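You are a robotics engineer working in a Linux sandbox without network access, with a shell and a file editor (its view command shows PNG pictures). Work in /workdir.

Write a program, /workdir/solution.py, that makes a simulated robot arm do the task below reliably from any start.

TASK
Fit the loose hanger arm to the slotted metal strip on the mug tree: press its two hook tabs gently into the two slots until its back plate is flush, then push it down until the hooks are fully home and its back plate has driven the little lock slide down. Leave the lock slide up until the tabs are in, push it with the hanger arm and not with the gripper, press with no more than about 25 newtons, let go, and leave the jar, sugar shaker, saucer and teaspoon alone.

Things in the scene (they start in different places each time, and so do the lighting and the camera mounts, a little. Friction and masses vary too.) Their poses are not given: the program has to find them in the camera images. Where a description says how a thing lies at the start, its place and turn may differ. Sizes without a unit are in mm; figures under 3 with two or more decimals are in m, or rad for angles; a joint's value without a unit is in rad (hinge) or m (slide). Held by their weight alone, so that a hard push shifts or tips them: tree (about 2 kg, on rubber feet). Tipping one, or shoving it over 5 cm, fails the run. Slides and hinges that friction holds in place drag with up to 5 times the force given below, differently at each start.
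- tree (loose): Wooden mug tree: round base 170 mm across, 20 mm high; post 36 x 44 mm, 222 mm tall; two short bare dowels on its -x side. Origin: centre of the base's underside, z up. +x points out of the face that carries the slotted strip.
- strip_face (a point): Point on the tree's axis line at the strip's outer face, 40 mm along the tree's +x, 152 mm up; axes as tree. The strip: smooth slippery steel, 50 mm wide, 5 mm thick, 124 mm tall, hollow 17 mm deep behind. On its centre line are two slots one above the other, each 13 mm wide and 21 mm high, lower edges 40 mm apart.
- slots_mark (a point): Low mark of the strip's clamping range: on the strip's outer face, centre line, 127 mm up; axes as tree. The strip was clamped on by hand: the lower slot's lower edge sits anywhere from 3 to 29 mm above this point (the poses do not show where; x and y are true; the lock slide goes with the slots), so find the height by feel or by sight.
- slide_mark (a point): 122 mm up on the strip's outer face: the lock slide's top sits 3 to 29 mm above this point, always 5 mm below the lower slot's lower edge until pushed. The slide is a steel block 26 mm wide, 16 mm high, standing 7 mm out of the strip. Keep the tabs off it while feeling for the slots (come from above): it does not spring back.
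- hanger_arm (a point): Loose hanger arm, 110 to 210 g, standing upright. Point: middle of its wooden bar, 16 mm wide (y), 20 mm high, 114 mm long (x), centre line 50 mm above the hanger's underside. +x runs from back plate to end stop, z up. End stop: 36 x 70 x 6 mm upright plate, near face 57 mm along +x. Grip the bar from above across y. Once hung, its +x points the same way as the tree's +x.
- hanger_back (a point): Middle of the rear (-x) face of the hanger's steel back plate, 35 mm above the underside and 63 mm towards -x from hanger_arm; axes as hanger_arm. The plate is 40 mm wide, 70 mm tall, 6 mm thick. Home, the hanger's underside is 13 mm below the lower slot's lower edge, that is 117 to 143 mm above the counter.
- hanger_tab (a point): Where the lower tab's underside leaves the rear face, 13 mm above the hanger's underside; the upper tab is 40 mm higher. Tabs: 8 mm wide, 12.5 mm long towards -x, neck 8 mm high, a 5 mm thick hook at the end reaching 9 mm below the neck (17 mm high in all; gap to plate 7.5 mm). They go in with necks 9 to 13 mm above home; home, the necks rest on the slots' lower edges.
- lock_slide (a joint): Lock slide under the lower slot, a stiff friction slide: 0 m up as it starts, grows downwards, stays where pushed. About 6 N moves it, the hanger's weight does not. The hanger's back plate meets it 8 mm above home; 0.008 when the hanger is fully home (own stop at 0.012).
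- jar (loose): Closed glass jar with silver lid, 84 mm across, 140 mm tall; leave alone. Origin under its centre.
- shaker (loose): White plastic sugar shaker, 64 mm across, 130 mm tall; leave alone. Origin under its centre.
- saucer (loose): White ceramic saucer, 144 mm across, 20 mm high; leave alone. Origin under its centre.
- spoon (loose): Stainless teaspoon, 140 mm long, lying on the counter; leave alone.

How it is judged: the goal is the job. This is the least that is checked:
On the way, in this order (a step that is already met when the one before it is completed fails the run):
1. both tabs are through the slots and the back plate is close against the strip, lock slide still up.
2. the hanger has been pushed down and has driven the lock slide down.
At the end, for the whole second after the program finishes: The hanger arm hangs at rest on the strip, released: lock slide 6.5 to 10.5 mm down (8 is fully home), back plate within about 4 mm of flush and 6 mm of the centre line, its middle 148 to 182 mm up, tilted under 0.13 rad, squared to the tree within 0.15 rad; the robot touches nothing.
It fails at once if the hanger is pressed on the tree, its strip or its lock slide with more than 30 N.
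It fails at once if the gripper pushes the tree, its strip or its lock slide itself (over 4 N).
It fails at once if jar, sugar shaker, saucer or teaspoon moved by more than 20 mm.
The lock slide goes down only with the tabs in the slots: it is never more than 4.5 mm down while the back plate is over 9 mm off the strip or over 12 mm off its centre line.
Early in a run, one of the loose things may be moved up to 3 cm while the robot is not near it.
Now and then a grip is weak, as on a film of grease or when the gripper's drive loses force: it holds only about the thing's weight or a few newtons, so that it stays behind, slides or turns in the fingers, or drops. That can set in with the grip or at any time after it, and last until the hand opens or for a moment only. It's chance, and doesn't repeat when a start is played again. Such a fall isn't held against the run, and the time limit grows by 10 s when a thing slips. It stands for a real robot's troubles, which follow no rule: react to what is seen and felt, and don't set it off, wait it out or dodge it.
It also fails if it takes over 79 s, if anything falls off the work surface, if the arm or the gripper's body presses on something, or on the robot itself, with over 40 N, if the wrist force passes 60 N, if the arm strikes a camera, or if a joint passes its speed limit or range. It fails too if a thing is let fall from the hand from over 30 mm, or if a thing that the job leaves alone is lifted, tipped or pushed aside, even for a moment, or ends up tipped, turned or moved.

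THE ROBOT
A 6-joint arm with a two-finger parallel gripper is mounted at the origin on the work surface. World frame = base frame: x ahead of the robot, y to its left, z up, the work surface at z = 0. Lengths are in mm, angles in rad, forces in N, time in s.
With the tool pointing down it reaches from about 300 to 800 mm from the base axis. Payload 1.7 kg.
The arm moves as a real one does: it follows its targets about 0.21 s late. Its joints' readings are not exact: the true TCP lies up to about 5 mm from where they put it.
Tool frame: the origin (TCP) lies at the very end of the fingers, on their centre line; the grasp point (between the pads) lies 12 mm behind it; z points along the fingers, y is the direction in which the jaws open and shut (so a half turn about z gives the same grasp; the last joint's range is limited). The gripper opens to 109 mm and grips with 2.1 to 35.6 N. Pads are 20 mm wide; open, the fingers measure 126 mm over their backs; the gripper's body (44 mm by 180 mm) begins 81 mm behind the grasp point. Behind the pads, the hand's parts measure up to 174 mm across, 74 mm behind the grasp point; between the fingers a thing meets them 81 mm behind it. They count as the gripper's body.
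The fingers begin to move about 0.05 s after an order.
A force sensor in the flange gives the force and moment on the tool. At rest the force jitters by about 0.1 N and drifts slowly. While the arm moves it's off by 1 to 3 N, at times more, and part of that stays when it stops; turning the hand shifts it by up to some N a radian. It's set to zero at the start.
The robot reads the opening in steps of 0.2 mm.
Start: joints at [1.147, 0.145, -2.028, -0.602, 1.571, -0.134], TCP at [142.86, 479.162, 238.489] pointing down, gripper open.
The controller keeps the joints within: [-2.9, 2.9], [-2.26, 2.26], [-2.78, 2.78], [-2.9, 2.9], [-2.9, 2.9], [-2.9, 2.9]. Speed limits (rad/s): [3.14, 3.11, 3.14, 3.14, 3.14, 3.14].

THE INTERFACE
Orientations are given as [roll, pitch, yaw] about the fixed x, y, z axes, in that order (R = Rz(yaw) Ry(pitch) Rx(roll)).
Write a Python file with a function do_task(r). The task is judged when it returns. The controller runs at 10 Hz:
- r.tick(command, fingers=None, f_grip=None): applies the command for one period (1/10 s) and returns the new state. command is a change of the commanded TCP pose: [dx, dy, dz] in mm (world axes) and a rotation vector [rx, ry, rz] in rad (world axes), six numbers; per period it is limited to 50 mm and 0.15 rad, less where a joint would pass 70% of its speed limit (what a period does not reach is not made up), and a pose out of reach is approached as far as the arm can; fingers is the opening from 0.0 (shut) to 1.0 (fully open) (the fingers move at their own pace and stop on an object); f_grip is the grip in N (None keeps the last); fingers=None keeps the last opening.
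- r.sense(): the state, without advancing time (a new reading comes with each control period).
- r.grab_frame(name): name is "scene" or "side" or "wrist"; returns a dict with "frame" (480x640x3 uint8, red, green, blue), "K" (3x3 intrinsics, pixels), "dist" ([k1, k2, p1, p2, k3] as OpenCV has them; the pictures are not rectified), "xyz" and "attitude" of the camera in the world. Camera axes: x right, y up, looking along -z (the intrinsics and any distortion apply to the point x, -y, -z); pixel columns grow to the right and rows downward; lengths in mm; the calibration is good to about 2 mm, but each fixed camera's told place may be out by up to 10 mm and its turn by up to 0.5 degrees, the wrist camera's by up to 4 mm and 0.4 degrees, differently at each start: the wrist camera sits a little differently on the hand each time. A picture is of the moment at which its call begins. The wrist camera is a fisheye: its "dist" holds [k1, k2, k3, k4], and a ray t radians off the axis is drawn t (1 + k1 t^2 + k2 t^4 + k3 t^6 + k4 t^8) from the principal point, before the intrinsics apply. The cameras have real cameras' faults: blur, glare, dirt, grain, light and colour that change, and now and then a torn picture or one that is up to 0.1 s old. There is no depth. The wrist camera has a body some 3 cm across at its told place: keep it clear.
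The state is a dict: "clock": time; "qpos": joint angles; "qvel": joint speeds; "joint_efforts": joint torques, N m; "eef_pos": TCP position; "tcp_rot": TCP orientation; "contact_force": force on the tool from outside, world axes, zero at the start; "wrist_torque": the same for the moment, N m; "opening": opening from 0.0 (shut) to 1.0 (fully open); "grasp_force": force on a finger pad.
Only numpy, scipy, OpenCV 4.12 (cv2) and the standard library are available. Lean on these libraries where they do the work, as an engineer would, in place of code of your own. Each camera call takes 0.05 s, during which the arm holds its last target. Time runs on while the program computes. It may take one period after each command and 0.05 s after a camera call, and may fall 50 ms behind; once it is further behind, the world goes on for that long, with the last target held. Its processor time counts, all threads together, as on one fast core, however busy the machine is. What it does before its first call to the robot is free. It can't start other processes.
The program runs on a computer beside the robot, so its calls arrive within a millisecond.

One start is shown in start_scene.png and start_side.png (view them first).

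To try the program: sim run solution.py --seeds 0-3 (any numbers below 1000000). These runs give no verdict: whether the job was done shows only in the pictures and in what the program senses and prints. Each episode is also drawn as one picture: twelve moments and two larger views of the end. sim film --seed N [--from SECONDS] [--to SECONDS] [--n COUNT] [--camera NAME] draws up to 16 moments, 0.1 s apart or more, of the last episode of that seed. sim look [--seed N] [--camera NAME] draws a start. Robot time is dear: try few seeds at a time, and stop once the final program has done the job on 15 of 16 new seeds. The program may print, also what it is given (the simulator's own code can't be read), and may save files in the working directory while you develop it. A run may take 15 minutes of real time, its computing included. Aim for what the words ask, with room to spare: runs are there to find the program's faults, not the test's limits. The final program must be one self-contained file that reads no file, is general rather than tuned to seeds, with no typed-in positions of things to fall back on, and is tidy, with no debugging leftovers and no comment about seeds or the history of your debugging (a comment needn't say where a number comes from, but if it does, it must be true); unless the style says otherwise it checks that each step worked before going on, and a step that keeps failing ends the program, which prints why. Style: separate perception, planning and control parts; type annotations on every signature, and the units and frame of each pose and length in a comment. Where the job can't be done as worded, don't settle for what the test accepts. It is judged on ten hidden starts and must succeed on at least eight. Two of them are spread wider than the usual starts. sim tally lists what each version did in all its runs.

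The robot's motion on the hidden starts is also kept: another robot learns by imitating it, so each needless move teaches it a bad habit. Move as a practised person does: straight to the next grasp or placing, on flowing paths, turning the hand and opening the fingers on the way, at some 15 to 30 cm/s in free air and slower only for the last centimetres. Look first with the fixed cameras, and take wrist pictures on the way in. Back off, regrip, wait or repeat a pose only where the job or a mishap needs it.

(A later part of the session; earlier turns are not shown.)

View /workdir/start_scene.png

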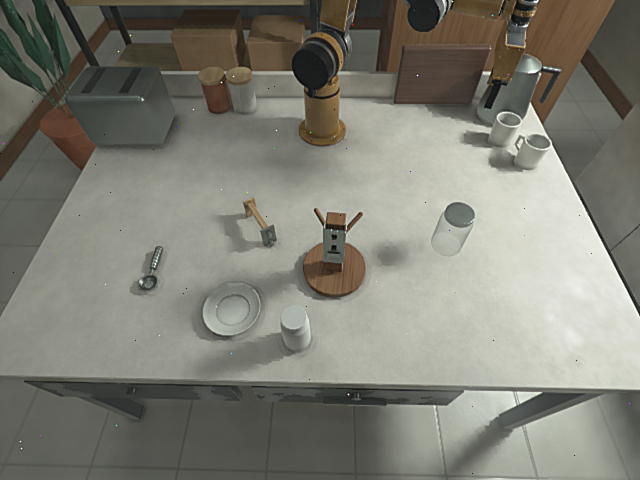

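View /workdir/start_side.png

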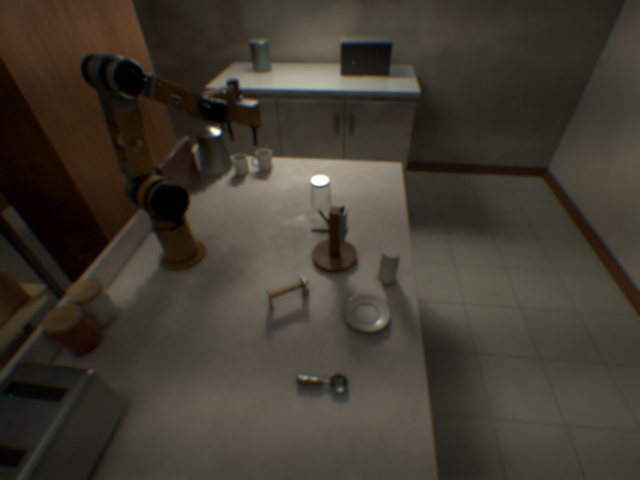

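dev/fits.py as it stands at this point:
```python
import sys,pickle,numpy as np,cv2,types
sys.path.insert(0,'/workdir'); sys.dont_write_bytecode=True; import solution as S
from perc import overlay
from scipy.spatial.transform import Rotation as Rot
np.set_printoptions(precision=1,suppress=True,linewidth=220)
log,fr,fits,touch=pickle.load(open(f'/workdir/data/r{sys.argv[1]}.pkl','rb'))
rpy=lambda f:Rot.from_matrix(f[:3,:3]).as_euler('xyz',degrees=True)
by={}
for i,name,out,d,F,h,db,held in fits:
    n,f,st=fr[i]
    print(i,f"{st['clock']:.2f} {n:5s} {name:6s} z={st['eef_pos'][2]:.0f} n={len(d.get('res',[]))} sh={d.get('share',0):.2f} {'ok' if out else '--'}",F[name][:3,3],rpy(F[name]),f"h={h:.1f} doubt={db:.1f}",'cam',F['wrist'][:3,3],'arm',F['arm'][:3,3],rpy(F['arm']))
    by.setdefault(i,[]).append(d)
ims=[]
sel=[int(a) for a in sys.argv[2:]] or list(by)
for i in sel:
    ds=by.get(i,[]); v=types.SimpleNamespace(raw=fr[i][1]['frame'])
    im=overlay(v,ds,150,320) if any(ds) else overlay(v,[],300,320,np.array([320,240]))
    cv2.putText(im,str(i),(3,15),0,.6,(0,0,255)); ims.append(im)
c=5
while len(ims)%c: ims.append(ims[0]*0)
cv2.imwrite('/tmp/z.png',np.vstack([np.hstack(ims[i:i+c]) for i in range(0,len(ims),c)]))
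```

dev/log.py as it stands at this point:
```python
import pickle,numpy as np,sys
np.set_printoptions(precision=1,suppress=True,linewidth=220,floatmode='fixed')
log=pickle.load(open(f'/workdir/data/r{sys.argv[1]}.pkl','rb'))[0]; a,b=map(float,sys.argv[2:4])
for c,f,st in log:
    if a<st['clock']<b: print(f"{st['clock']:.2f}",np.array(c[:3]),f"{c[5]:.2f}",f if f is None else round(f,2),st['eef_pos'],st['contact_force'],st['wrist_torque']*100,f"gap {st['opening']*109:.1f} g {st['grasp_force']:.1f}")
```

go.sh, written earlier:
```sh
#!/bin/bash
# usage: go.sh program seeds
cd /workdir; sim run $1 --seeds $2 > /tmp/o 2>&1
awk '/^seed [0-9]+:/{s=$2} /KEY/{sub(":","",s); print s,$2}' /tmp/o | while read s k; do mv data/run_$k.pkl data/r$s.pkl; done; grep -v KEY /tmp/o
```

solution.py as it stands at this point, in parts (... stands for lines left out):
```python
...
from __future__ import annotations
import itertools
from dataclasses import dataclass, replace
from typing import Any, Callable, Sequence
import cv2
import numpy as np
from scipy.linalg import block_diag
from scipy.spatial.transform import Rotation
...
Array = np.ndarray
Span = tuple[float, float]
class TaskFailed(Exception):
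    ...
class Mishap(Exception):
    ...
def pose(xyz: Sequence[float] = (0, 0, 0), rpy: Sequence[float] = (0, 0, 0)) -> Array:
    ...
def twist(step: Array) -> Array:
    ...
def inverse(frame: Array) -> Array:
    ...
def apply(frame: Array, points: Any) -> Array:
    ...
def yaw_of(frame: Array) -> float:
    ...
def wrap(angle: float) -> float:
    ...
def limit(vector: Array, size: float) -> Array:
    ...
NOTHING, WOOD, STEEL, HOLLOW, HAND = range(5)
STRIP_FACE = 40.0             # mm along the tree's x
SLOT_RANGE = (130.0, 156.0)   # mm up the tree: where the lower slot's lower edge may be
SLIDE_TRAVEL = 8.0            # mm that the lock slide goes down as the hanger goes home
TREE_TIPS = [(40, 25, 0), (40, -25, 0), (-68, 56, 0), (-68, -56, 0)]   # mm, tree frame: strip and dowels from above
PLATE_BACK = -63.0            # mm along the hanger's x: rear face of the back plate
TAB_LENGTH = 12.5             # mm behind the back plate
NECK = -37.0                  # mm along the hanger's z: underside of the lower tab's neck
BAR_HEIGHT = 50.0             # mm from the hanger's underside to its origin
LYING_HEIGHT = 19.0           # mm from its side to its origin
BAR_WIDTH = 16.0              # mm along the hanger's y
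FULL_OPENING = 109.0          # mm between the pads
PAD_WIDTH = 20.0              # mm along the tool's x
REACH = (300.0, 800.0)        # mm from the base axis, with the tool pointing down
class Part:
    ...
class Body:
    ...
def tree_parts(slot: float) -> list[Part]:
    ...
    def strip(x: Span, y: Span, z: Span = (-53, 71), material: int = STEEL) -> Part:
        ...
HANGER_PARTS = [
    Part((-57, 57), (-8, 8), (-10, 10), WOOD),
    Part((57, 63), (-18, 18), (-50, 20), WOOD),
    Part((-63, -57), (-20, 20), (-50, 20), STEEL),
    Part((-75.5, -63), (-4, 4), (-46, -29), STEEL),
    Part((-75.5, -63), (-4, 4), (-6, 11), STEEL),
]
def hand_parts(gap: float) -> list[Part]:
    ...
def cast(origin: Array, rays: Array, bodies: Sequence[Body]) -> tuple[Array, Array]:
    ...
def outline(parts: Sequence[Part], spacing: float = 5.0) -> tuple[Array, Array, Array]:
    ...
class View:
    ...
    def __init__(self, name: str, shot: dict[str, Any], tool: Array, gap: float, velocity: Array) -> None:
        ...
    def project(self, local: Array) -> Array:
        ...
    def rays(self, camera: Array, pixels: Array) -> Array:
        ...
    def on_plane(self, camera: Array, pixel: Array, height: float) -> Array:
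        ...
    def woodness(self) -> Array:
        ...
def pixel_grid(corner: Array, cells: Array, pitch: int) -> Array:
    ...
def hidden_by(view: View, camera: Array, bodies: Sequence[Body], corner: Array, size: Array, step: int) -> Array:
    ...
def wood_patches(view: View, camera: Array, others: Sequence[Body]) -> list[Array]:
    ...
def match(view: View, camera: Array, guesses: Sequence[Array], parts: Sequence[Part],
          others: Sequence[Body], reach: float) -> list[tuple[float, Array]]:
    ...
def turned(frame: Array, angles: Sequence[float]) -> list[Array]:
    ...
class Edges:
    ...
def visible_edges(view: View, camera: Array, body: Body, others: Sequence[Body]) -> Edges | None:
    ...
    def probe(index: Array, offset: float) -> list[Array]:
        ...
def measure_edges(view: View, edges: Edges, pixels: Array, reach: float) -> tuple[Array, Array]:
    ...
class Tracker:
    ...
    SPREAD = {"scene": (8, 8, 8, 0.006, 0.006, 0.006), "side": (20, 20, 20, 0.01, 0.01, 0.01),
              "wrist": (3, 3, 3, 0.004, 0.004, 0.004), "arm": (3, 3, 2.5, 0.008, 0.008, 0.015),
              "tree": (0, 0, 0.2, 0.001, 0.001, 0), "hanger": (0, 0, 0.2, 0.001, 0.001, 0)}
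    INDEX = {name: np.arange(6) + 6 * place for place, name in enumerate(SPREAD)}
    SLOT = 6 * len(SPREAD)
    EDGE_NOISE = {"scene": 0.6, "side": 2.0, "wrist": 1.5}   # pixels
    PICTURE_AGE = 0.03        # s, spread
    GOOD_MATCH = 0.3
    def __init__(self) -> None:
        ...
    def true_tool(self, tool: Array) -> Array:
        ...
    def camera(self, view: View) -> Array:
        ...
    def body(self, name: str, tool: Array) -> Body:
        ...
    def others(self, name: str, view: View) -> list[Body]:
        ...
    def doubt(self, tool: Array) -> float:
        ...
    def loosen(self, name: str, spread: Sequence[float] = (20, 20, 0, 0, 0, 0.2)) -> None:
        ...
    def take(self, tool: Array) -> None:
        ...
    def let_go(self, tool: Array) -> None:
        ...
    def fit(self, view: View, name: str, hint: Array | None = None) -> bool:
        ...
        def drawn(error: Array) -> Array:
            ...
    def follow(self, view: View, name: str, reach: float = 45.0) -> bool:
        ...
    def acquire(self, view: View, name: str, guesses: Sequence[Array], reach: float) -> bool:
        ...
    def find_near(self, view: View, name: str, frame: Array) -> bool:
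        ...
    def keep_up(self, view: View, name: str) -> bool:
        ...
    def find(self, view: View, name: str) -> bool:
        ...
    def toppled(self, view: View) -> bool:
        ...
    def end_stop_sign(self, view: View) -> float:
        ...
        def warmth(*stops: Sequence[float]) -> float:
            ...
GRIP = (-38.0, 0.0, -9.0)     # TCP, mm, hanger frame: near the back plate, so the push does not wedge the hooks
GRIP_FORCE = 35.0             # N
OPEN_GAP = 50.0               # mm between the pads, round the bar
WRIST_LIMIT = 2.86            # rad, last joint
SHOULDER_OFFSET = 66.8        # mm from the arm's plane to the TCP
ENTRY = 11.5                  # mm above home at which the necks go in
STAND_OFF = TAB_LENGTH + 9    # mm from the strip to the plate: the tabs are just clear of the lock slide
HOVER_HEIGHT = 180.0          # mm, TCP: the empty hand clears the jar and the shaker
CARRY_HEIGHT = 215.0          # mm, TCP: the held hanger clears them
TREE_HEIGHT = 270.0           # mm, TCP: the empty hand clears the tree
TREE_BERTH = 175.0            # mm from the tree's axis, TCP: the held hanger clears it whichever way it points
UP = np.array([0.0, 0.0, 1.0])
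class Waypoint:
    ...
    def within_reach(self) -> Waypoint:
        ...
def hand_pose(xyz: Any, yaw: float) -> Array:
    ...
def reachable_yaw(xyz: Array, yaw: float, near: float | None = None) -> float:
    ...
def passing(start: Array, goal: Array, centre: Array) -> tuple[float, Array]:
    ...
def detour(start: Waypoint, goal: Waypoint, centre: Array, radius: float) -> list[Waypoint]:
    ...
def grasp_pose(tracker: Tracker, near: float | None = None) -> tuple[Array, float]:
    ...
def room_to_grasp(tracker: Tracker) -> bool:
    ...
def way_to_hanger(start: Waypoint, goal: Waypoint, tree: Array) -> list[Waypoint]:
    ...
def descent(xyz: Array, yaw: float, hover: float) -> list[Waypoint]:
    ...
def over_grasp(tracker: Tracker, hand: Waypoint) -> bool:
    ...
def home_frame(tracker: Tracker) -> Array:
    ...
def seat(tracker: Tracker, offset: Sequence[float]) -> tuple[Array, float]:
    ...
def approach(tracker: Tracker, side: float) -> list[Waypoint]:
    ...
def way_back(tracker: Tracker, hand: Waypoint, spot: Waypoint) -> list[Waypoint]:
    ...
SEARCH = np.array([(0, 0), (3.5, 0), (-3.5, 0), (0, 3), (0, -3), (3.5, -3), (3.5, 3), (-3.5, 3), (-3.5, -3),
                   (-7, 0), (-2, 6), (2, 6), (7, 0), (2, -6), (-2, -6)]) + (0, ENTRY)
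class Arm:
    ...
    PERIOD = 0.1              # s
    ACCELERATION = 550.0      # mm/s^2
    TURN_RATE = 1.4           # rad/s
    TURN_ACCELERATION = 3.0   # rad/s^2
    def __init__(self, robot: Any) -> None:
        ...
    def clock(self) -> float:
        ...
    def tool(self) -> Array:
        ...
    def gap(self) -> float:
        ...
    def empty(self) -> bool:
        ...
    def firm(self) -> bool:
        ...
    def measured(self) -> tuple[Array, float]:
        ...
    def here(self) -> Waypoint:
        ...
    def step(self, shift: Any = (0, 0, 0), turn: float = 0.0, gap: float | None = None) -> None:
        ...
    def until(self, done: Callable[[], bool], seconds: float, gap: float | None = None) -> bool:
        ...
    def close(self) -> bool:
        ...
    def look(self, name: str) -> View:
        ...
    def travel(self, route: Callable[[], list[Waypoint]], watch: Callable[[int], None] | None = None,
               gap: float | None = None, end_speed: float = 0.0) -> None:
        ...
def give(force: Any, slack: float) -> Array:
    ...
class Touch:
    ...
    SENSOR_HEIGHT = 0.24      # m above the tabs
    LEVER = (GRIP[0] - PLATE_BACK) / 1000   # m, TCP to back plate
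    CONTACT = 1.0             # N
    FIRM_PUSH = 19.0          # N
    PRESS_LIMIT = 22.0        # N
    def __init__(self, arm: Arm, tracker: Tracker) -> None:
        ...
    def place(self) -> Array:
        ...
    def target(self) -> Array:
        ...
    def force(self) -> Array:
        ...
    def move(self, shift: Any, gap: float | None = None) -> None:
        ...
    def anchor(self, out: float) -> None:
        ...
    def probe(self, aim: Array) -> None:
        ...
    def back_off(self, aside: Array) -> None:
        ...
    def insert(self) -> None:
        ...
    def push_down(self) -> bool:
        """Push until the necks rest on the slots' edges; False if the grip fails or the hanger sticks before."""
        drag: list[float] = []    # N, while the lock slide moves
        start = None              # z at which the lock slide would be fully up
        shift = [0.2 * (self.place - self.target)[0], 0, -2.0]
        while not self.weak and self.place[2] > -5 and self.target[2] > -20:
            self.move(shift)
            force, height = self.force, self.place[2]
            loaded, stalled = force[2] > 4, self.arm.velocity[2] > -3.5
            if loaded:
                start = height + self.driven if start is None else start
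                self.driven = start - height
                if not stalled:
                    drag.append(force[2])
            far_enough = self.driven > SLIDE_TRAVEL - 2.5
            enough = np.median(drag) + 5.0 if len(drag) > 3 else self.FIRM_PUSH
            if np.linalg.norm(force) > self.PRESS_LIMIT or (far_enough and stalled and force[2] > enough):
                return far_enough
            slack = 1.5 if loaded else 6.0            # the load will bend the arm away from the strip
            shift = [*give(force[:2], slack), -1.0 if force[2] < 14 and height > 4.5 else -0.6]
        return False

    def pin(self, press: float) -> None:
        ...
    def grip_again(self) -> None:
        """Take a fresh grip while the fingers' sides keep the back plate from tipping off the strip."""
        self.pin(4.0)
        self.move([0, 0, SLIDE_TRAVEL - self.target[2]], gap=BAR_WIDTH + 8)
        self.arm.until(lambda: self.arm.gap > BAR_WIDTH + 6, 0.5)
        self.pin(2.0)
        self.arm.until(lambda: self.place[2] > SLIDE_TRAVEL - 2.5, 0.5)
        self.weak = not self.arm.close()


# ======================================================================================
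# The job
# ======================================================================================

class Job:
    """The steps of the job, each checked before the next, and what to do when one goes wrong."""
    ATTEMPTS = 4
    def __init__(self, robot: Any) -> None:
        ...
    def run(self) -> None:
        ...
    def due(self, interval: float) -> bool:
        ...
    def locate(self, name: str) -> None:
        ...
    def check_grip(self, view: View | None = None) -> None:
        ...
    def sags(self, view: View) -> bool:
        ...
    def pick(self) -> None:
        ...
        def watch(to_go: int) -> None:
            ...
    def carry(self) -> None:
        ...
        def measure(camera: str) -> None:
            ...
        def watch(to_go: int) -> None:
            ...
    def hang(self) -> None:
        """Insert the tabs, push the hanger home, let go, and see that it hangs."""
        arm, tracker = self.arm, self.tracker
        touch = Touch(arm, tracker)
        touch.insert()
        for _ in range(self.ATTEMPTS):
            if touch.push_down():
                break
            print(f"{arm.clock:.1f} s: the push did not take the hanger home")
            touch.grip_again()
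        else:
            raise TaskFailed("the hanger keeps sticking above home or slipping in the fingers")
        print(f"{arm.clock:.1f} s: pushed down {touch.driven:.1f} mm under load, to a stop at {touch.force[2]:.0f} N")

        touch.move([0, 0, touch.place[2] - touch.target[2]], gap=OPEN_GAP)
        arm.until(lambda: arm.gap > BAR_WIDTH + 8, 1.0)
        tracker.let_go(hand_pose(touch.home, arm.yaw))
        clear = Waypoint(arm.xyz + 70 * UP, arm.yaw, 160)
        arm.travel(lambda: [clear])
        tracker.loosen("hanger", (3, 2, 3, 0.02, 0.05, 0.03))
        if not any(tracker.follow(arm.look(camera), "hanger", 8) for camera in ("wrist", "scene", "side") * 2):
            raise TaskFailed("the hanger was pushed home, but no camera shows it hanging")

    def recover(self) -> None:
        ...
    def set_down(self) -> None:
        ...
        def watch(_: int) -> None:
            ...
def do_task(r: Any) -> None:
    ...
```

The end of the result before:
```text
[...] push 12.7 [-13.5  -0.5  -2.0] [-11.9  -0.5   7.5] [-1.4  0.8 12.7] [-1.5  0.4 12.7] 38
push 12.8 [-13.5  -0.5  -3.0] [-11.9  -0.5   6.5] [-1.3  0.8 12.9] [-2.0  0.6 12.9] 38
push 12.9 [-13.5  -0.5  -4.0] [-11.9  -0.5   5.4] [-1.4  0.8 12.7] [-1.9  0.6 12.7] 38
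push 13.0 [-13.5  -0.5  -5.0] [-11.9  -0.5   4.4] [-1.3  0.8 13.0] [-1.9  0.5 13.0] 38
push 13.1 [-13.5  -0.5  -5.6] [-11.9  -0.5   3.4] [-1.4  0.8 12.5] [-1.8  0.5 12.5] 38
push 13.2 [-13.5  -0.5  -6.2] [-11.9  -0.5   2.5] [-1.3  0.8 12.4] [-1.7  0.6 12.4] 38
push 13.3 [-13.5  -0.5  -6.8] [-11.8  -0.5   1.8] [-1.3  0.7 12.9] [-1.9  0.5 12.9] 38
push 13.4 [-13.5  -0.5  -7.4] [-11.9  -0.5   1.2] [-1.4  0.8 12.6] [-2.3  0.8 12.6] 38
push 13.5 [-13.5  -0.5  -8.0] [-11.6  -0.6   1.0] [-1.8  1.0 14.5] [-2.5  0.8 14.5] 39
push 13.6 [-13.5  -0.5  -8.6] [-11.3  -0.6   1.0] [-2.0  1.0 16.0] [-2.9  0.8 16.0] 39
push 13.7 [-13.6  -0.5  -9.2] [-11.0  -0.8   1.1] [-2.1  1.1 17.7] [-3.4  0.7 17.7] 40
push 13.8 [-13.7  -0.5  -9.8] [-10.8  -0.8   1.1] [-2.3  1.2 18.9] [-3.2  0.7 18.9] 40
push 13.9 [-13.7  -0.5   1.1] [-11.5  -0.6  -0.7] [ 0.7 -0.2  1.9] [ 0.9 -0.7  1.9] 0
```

```bash
cd /workdir/dev; python3 fits.py 47 24 25 26 27 28 29 30 31 32 33 | tail -12 | cut -c1-150; python3 log.py 47 17.3 20
```

View /workdir/pics/film_95_47.png

View /tmp/z.png

```text
20 8.57 wrist hanger z=192 n=41 sh=0.80 ok [36.9  0.  -6.7] [180.   -0.1   0. ] h=134.4 doubt=1.9 cam [ 0.7  0.5 -2.1] arm [-1.  -2.7  1.5] [ 0.2  0.2
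21 8.72 scene hanger z=185 n=57 sh=0.95 ok [36.9  0.  -6.7] [180.   -0.1   0. ] h=134.4 doubt=1.5 cam [ 0.8  0.5 -2.1] arm [-1.1 -2.9  1.5] [ 0.2  0.2
22 8.87 scene hanger z=183 n=53 sh=0.98 ok [36.9  0.  -6.7] [180.   -0.1   0. ] h=134.4 doubt=1.4 cam [ 0.8  0.5 -2.1] arm [-1.2 -2.8  1.5] [ 0.2  0.2
23 9.02 wrist tree   z=182 n=33 sh=0.70 ok [586.6 299.    0. ] [  0.   -0.  -20.7] h=134.4 doubt=1.4 cam [ 0.8  0.6 -2.1] arm [-1.2 -2.8  1.5] [ 0.2  
23 9.02 wrist hanger z=182 n=38 sh=0.79 ok [36.8  0.  -6.6] [180.   -0.1   0. ] h=134.4 doubt=1.4 cam [ 0.8  0.5 -2.1] arm [-1.2 -2.8  1.5] [ 0.2  0.2
24 9.17 scene hanger z=179 n=43 sh=0.95 ok [36.8 -0.  -6.6] [180.   -0.1   0. ] h=134.4 doubt=1.4 cam [ 0.8  0.5 -2.1] arm [-1.2 -2.8  1.5] [ 0.2  0.2
25 18.32 wrist hanger z=213 n=49 sh=0.04 -- [682.8 262.4 171.1] [  0.1   0.4 -20.9] h=134.4 doubt=6.1 cam [ 0.8  0.5 -2.1] arm [-1.2 -2.8  1.5] [ 0.2 
26 18.37 scene hanger z=218 n=53 sh=0.08 -- [682.8 262.4 171.1] [  0.1   0.4 -20.9] h=134.4 doubt=6.1 cam [ 0.8  0.5 -2.1] arm [-1.2 -2.8  1.5] [ 0.2 
27 18.42 side  hanger z=222 n=83 sh=0.02 -- [682.8 262.4 171.1] [  0.1   0.4 -20.9] h=134.4 doubt=6.1 cam [ 0.8  0.5 -2.1] arm [-1.2 -2.8  1.5] [ 0.2 
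28 18.47 wrist hanger z=225 n=48 sh=0.10 -- [682.8 262.4 171.1] [  0.1   0.4 -20.9] h=134.4 doubt=6.1 cam [ 0.8  0.5 -2.1] arm [-1.2 -2.8  1.5] [ 0.2 
29 18.52 scene hanger z=226 n=53 sh=0.04 -- [682.8 262.4 171.1] [  0.1   0.4 -20.9] h=134.4 doubt=6.1 cam [ 0.8  0.5 -2.1] arm [-1.2 -2.8  1.5] [ 0.2 
30 18.57 side  hanger z=227 n=83 sh=0.05 -- [682.8 262.4 171.1] [  0.1   0.4 -20.9] h=134.4 doubt=6.1 cam [ 0.8  0.5 -2.1] arm [-1.2 -2.8  1.5] [ 0.2 
17.32 [ 0.1 -0.2 -0.6] 0.00 None [638.9 282.6 159.2] [-2.0 -2.0 14.1] [-62.9  69.2  -0.7] gap 15.9 g 39.0
17.42 [-0.2 -0.4 -0.6] 0.00 None [639.0 282.7 159.2] [-3.9 -0.7 15.5] [-54.4 100.6   2.5] gap 15.9 g 38.8
17.52 [0.0 0.0 9.7] 0.00 0.46 [638.6 282.5 158.1] [ 4.8 -1.3  2.2] [-52.4 -94.6  -6.3] gap 19.2 g 3.4
17.62 [0 0 0] 0.00 None [638.3 282.2 157.4] [ 5.4 -3.0  0.7] [ -82.0 -116.7  -18.4] gap 32.9 g 4.2
17.72 [0.0 0.0 5.5] 0.00 None [636.6 281.3 156.2] [ 3.9 -3.8  1.2] [-100.4  -83.8  -16.3] gap 46.5 g 2.8
17.82 [ 0.0  0.0 11.0] 0.00 None [634.8 280.9 156.8] [ 5.0  0.6 -4.4] [ -25.6 -120.3  -19.9] gap 49.5 g 3.4
17.92 [ 0.0  0.0 16.0] 0.00 None [634.1 280.7 161.5] [ 4.3  0.2 -5.0] [ -43.5 -118.9  -20.1] gap 50.0 g 3.3
18.02 [ 0.0  0.0 15.7] 0.00 None [634.1 280.7 171.9] [ 4.6  0.7 -6.4] [-27.9 -77.4 -13.1] gap 50.0 g 2.1
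18.12 [ 0.0  0.0 12.0] 0.00 None [634.2 281.5 186.3] [ 0.5  2.3 -0.8] [18.1  1.5 -3.1] gap 50.0 g 0.1
18.22 [0.0 0.0 8.0] 0.00 None [634.9 281.7 201.5] [-2.3  2.9  0.3] [12.4  3.4 -1.9] gap 50.0 g 0.0
18.32 [0.0 0.0 1.7] 0.00 None [635.2 281.8 213.4] [-1.7  3.1  0.2] [11.1  5.5 -2.1] gap 50.0 g 0.0
```

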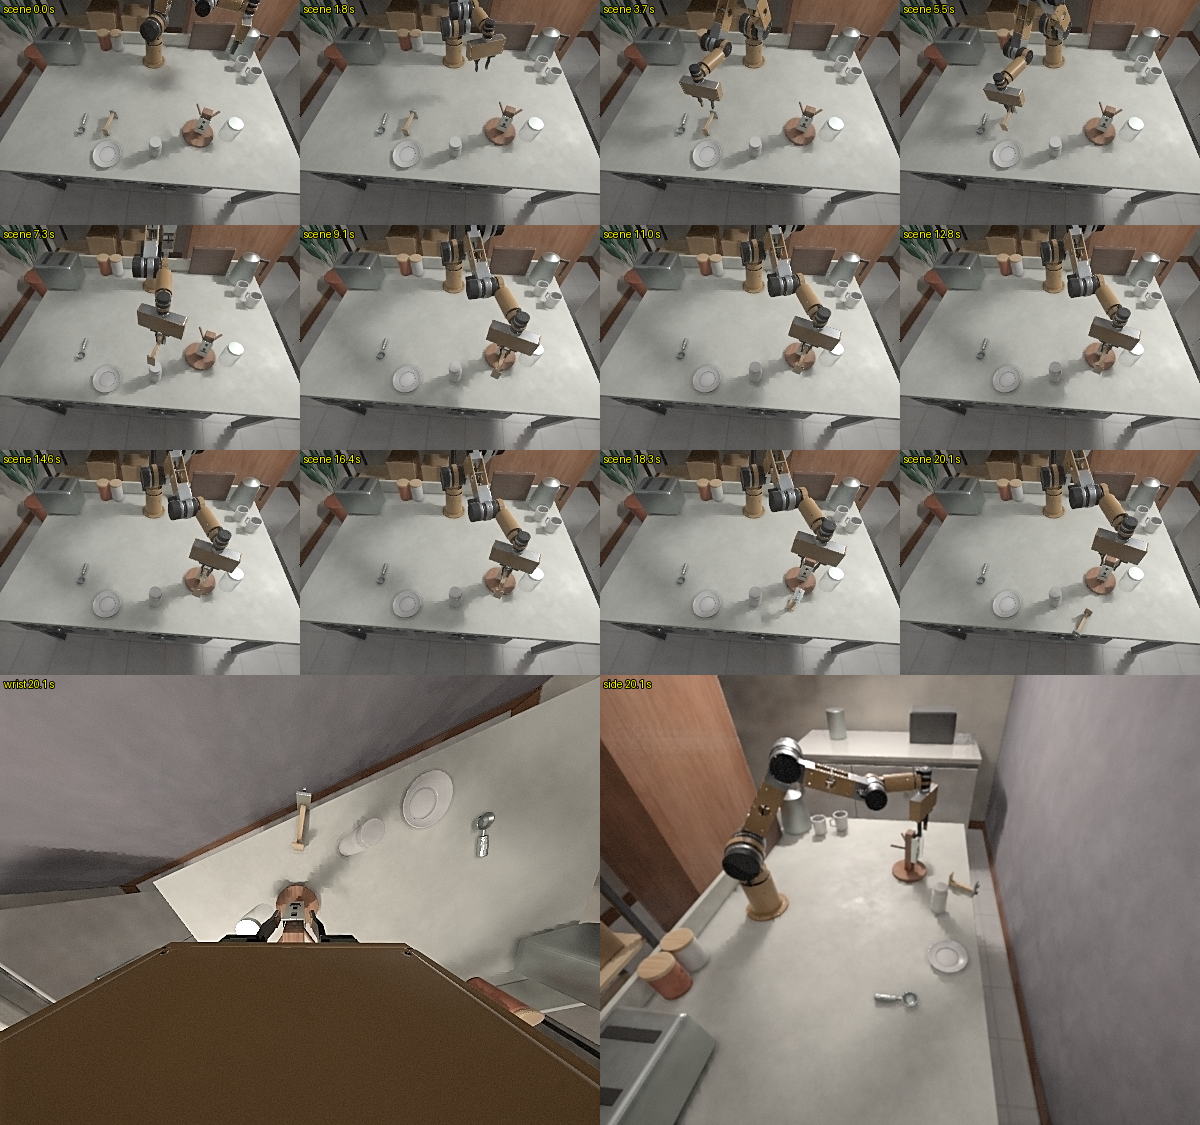

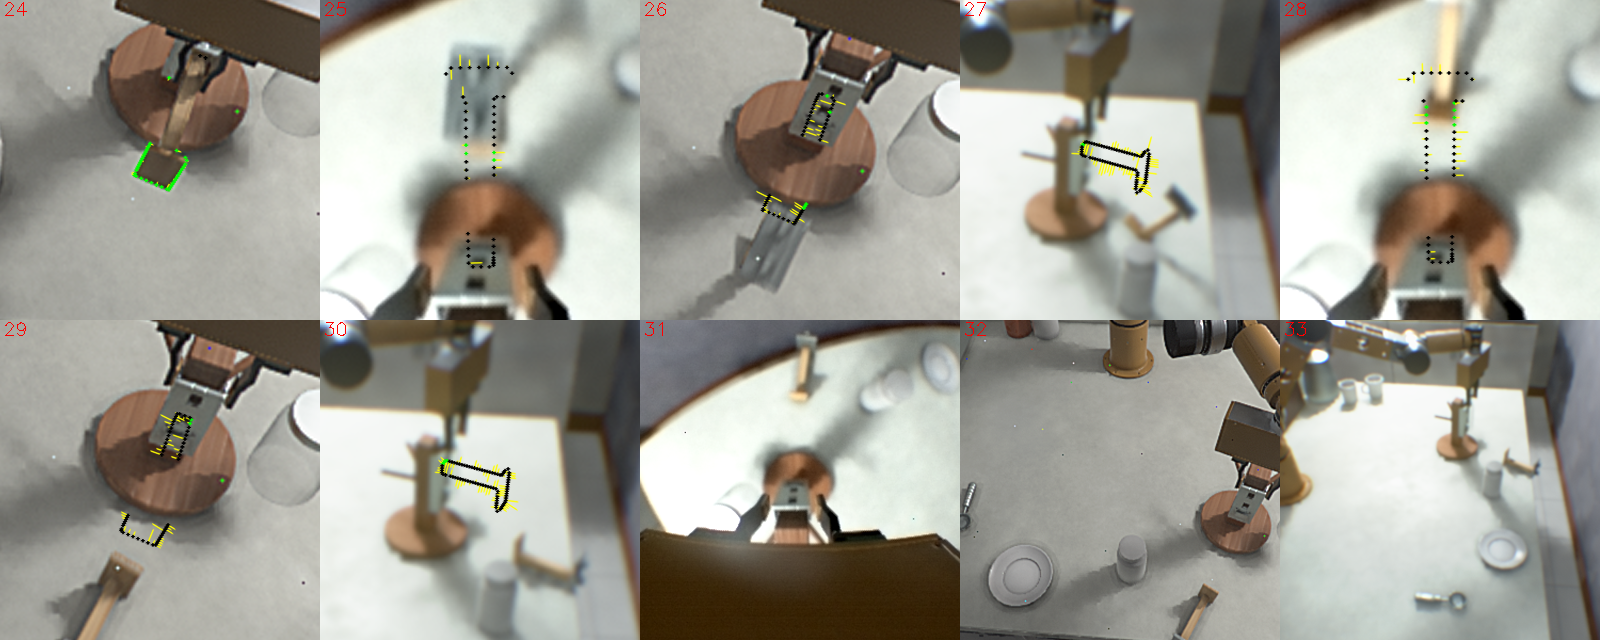

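```bash
cd /workdir; python3 - <<'E'
s=open('solution.py').read()
def rep(a,b):
    global s
    assert s.count(a)==1,(s.count(a),a)
    s=s.replace(a,b)
rep('''        self.weak = not self.arm.close()
''','''        self.weak = not self.arm.close()
        self.anchor(self.place[0])            # the fingers may have raised the hanger in the slots

    def release(self) -> None:
        """Unload the hanger and open the fingers, clear of the back plate so that they cannot drag it up."""
        self.move([-self.target[0], 0, (self.place - self.target)[2]], gap=OPEN_GAP)
        if not self.arm.until(lambda: self.arm.gap > BAR_WIDTH + 8 and self.place[0] > -4, 1.5):
            raise TaskFailed("the fingers do not come free of the hanger")
''')
rep('''        touch.move([0, 0, touch.place[2] - touch.target[2]], gap=OPEN_GAP)
        arm.until(lambda: arm.gap > BAR_WIDTH + 8, 1.0)
        tracker.let_go(hand_pose(touch.home, arm.yaw))
''','''        touch.release()
        tracker.let_go(hand_pose(*seat(tracker, (0, 0, 0))))
''')
rep("force[2] < 14 and height > 4.5","force[2] < 14 and self.driven < SLIDE_TRAVEL / 2")
open('solution.py','w').write(s)
E
dev/go.sh dev/h_mid.py 47; python3 dev/log.py 47 16.8 25
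```

```text
seed 47: ran (20.71 s, 0.06 s of it while the program computed)
  peaks (forces smoothed over 0.04 s; joint_speed as a share of its limit): {'wrist_N': 17.35, 'joint_speed': 0.24}
  printed:
    insert 9.4-11.4s flush [ 0.   0.  11.5] max |F| on the way [0.2 0.1 0.7]
    weak at 12.9083
    push ends 13.3s at [-2.2  0.  -5.1] F [-0.5  2.4  6.6] slide met at z 8.5 drag 11.3
    13.3 s: the push did not take the hanger home
    insert 9.4-11.4s flush [-12.4  -0.   11.5] max |F| on the way [0.2 0.1 0.7]
    push ends 18.1s at [-11.6   2.4  -1.6] F [-2.2 -4.5 19.3] slide met at z 2.8 drag 12.5
    18.1 s: pushed down 18.0 mm under load, to a stop at 19 N
    The hanger arm is home.
    end stop 0.90 0.88 0.90 0.89 0.83 0.68 0.69 0.73 0.75
    tree shift [-15.4  18.9] fits 26 of 26 doubt 1.4
seed 47 drawn, picture: /workdir/pics/film_97_47.png
1 run
16.81 [ 0.0  0.0 -0.6] 0.00 None [637.8 280.8 163.7] [ 4.1  0.1 -0.7] [-20.1 -72.2  -2.2] gap 15.9 g 36.8
16.91 [ 0.0  0.0 -0.6] 0.00 None [638.0 280.9 163.5] [ 0.6 -0.6  3.0] [-33.5  -6.9  -0.8] gap 15.9 g 36.8
17.01 [ 0.1 -0.0 -0.6] 0.00 None [638.5 281.8 163.4] [-2.7 -0.7  9.9] [-43.5  55.4  -0.8] gap 15.9 g 38.0
17.11 [-0.1 -0.3 -0.6] 0.00 None [638.7 282.3 162.9] [-2.5 -0.5  9.4] [-44.3  53.7  -0.7] gap 15.9 g 38.1
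17.21 [-0.1 -0.3 -0.6] 0.00 None [638.7 282.3 162.4] [-2.3 -0.5  9.4] [-36.7  53.0  -1.0] gap 15.9 g 38.0
17.31 [-0.1 -0.2 -0.6] 0.00 None [638.7 282.3 161.9] [-1.8 -0.4 10.0] [-35.9  45.0  -1.6] gap 15.9 g 38.1
17.41 [-0.1 -0.2 -0.6] 0.00 None [638.7 282.3 161.5] [-1.2 -0.1  9.9] [-35.8  37.5  -1.3] gap 15.9 g 38.3
17.51 [-0.1 -0.1 -0.6] 0.00 None [638.7 282.3 161.0] [-0.8 -0.1  9.6] [-35.6  29.7  -2.3] gap 15.9 g 38.5
17.61 [-0.0 -0.1 -0.6] 0.00 None [638.7 282.3 160.6] [-0.6 -0.3 10.5] [-34.9  24.5  -3.4] gap 15.9 g 38.7
17.71 [-0.0 -0.1 -0.6] 0.00 None [638.6 282.3 160.1] [ 0.1  0.0 10.6] [-36.4  19.2  -4.8] gap 15.9 g 38.9
17.81 [ 0.0 -0.1 -0.6] 0.00 None [638.6 282.3 159.6] [-0.3 -0.1 10.6] [-36.2  15.2  -4.2] gap 15.9 g 39.0
17.91 [ 0.0 -0.1 -0.6] 0.00 None [638.7 282.3 159.1] [-1.2 -0.8 12.5] [-46.3  43.6  -3.0] gap 15.9 g 39.3
18.01 [-0.1 -0.2 -0.6] 0.00 None [638.8 282.4 159.1] [-3.2 -1.2 14.6] [-54.7  91.4   0.7] gap 15.9 g 39.3
18.11 [-0.2 -0.4 -0.6] 0.00 None [638.9 282.5 159.1] [-4.3 -1.0 16.8] [-52.1 109.6   1.8] gap 15.9 g 39.3
18.21 [11.7 -4.4  9.9] 0.00 0.46 [638.6 282.3 157.9] [2.7 1.8 2.7] [ -0.9 -60.6   0.3] gap 19.2 g 1.8
18.31 [0 0 0] 0.00 None [639.0 281.3 155.4] [-1.7  2.5 -0.3] [ 1.8  0.9 -3.0] gap 32.9 g 0.3
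18.41 [0 0 0] 0.00 None [643.1 278.9 156.6] [-0.7  3.4 -0.8] [14.2  4.8 -3.9] gap 46.7 g 0.0
18.51 [0 0 0] 0.00 None [646.3 277.3 158.5] [-0.8  2.7 -0.5] [11.5  3.3 -2.8] gap 49.5 g 0.0
18.61 [0.0 0.0 5.5] 0.00 None [647.4 276.3 159.2] [-1.3  2.9 -0.2] [11.4  5.0 -2.4] gap 50.0 g 0.0
18.71 [ 0.0  0.0 11.0] 0.00 None [647.5 275.8 159.7] [-1.4  2.5 -0.4] [11.9  4.9 -3.3] gap 50.0 g 0.0
18.81 [ 0.0  0.0 16.0] 0.00 None [647.0 275.3 162.3] [-0.9  1.7 -1.7] [11.2  2.4 -1.9] gap 50.0 g 0.0
18.91 [ 0.0  0.0 15.7] 0.00 None [647.6 275.3 174.0] [-0.7  1.2 -0.7] [ 9.3  4.6 -2.9] gap 50.0 g 0.0
19.01 [ 0.0  0.0 12.0] 0.00 None [648.6 275.6 190.2] [-0.1  2.0  0.2] [11.1  5.4 -3.3] gap 50.0 g 0.0
19.11 [0.0 0.0 8.0] 0.00 None [648.9 275.7 204.9] [-0.7  3.0  0.3] [10.4  4.8 -2.6] gap 50.0 g 0.0
19.21 [0.0 0.0 1.7] 0.00 None [649.1 275.7 216.6] [-1.2  1.3  0.5] [ 9.9  5.6 -4.1] gap 50.0 g 0.0
```

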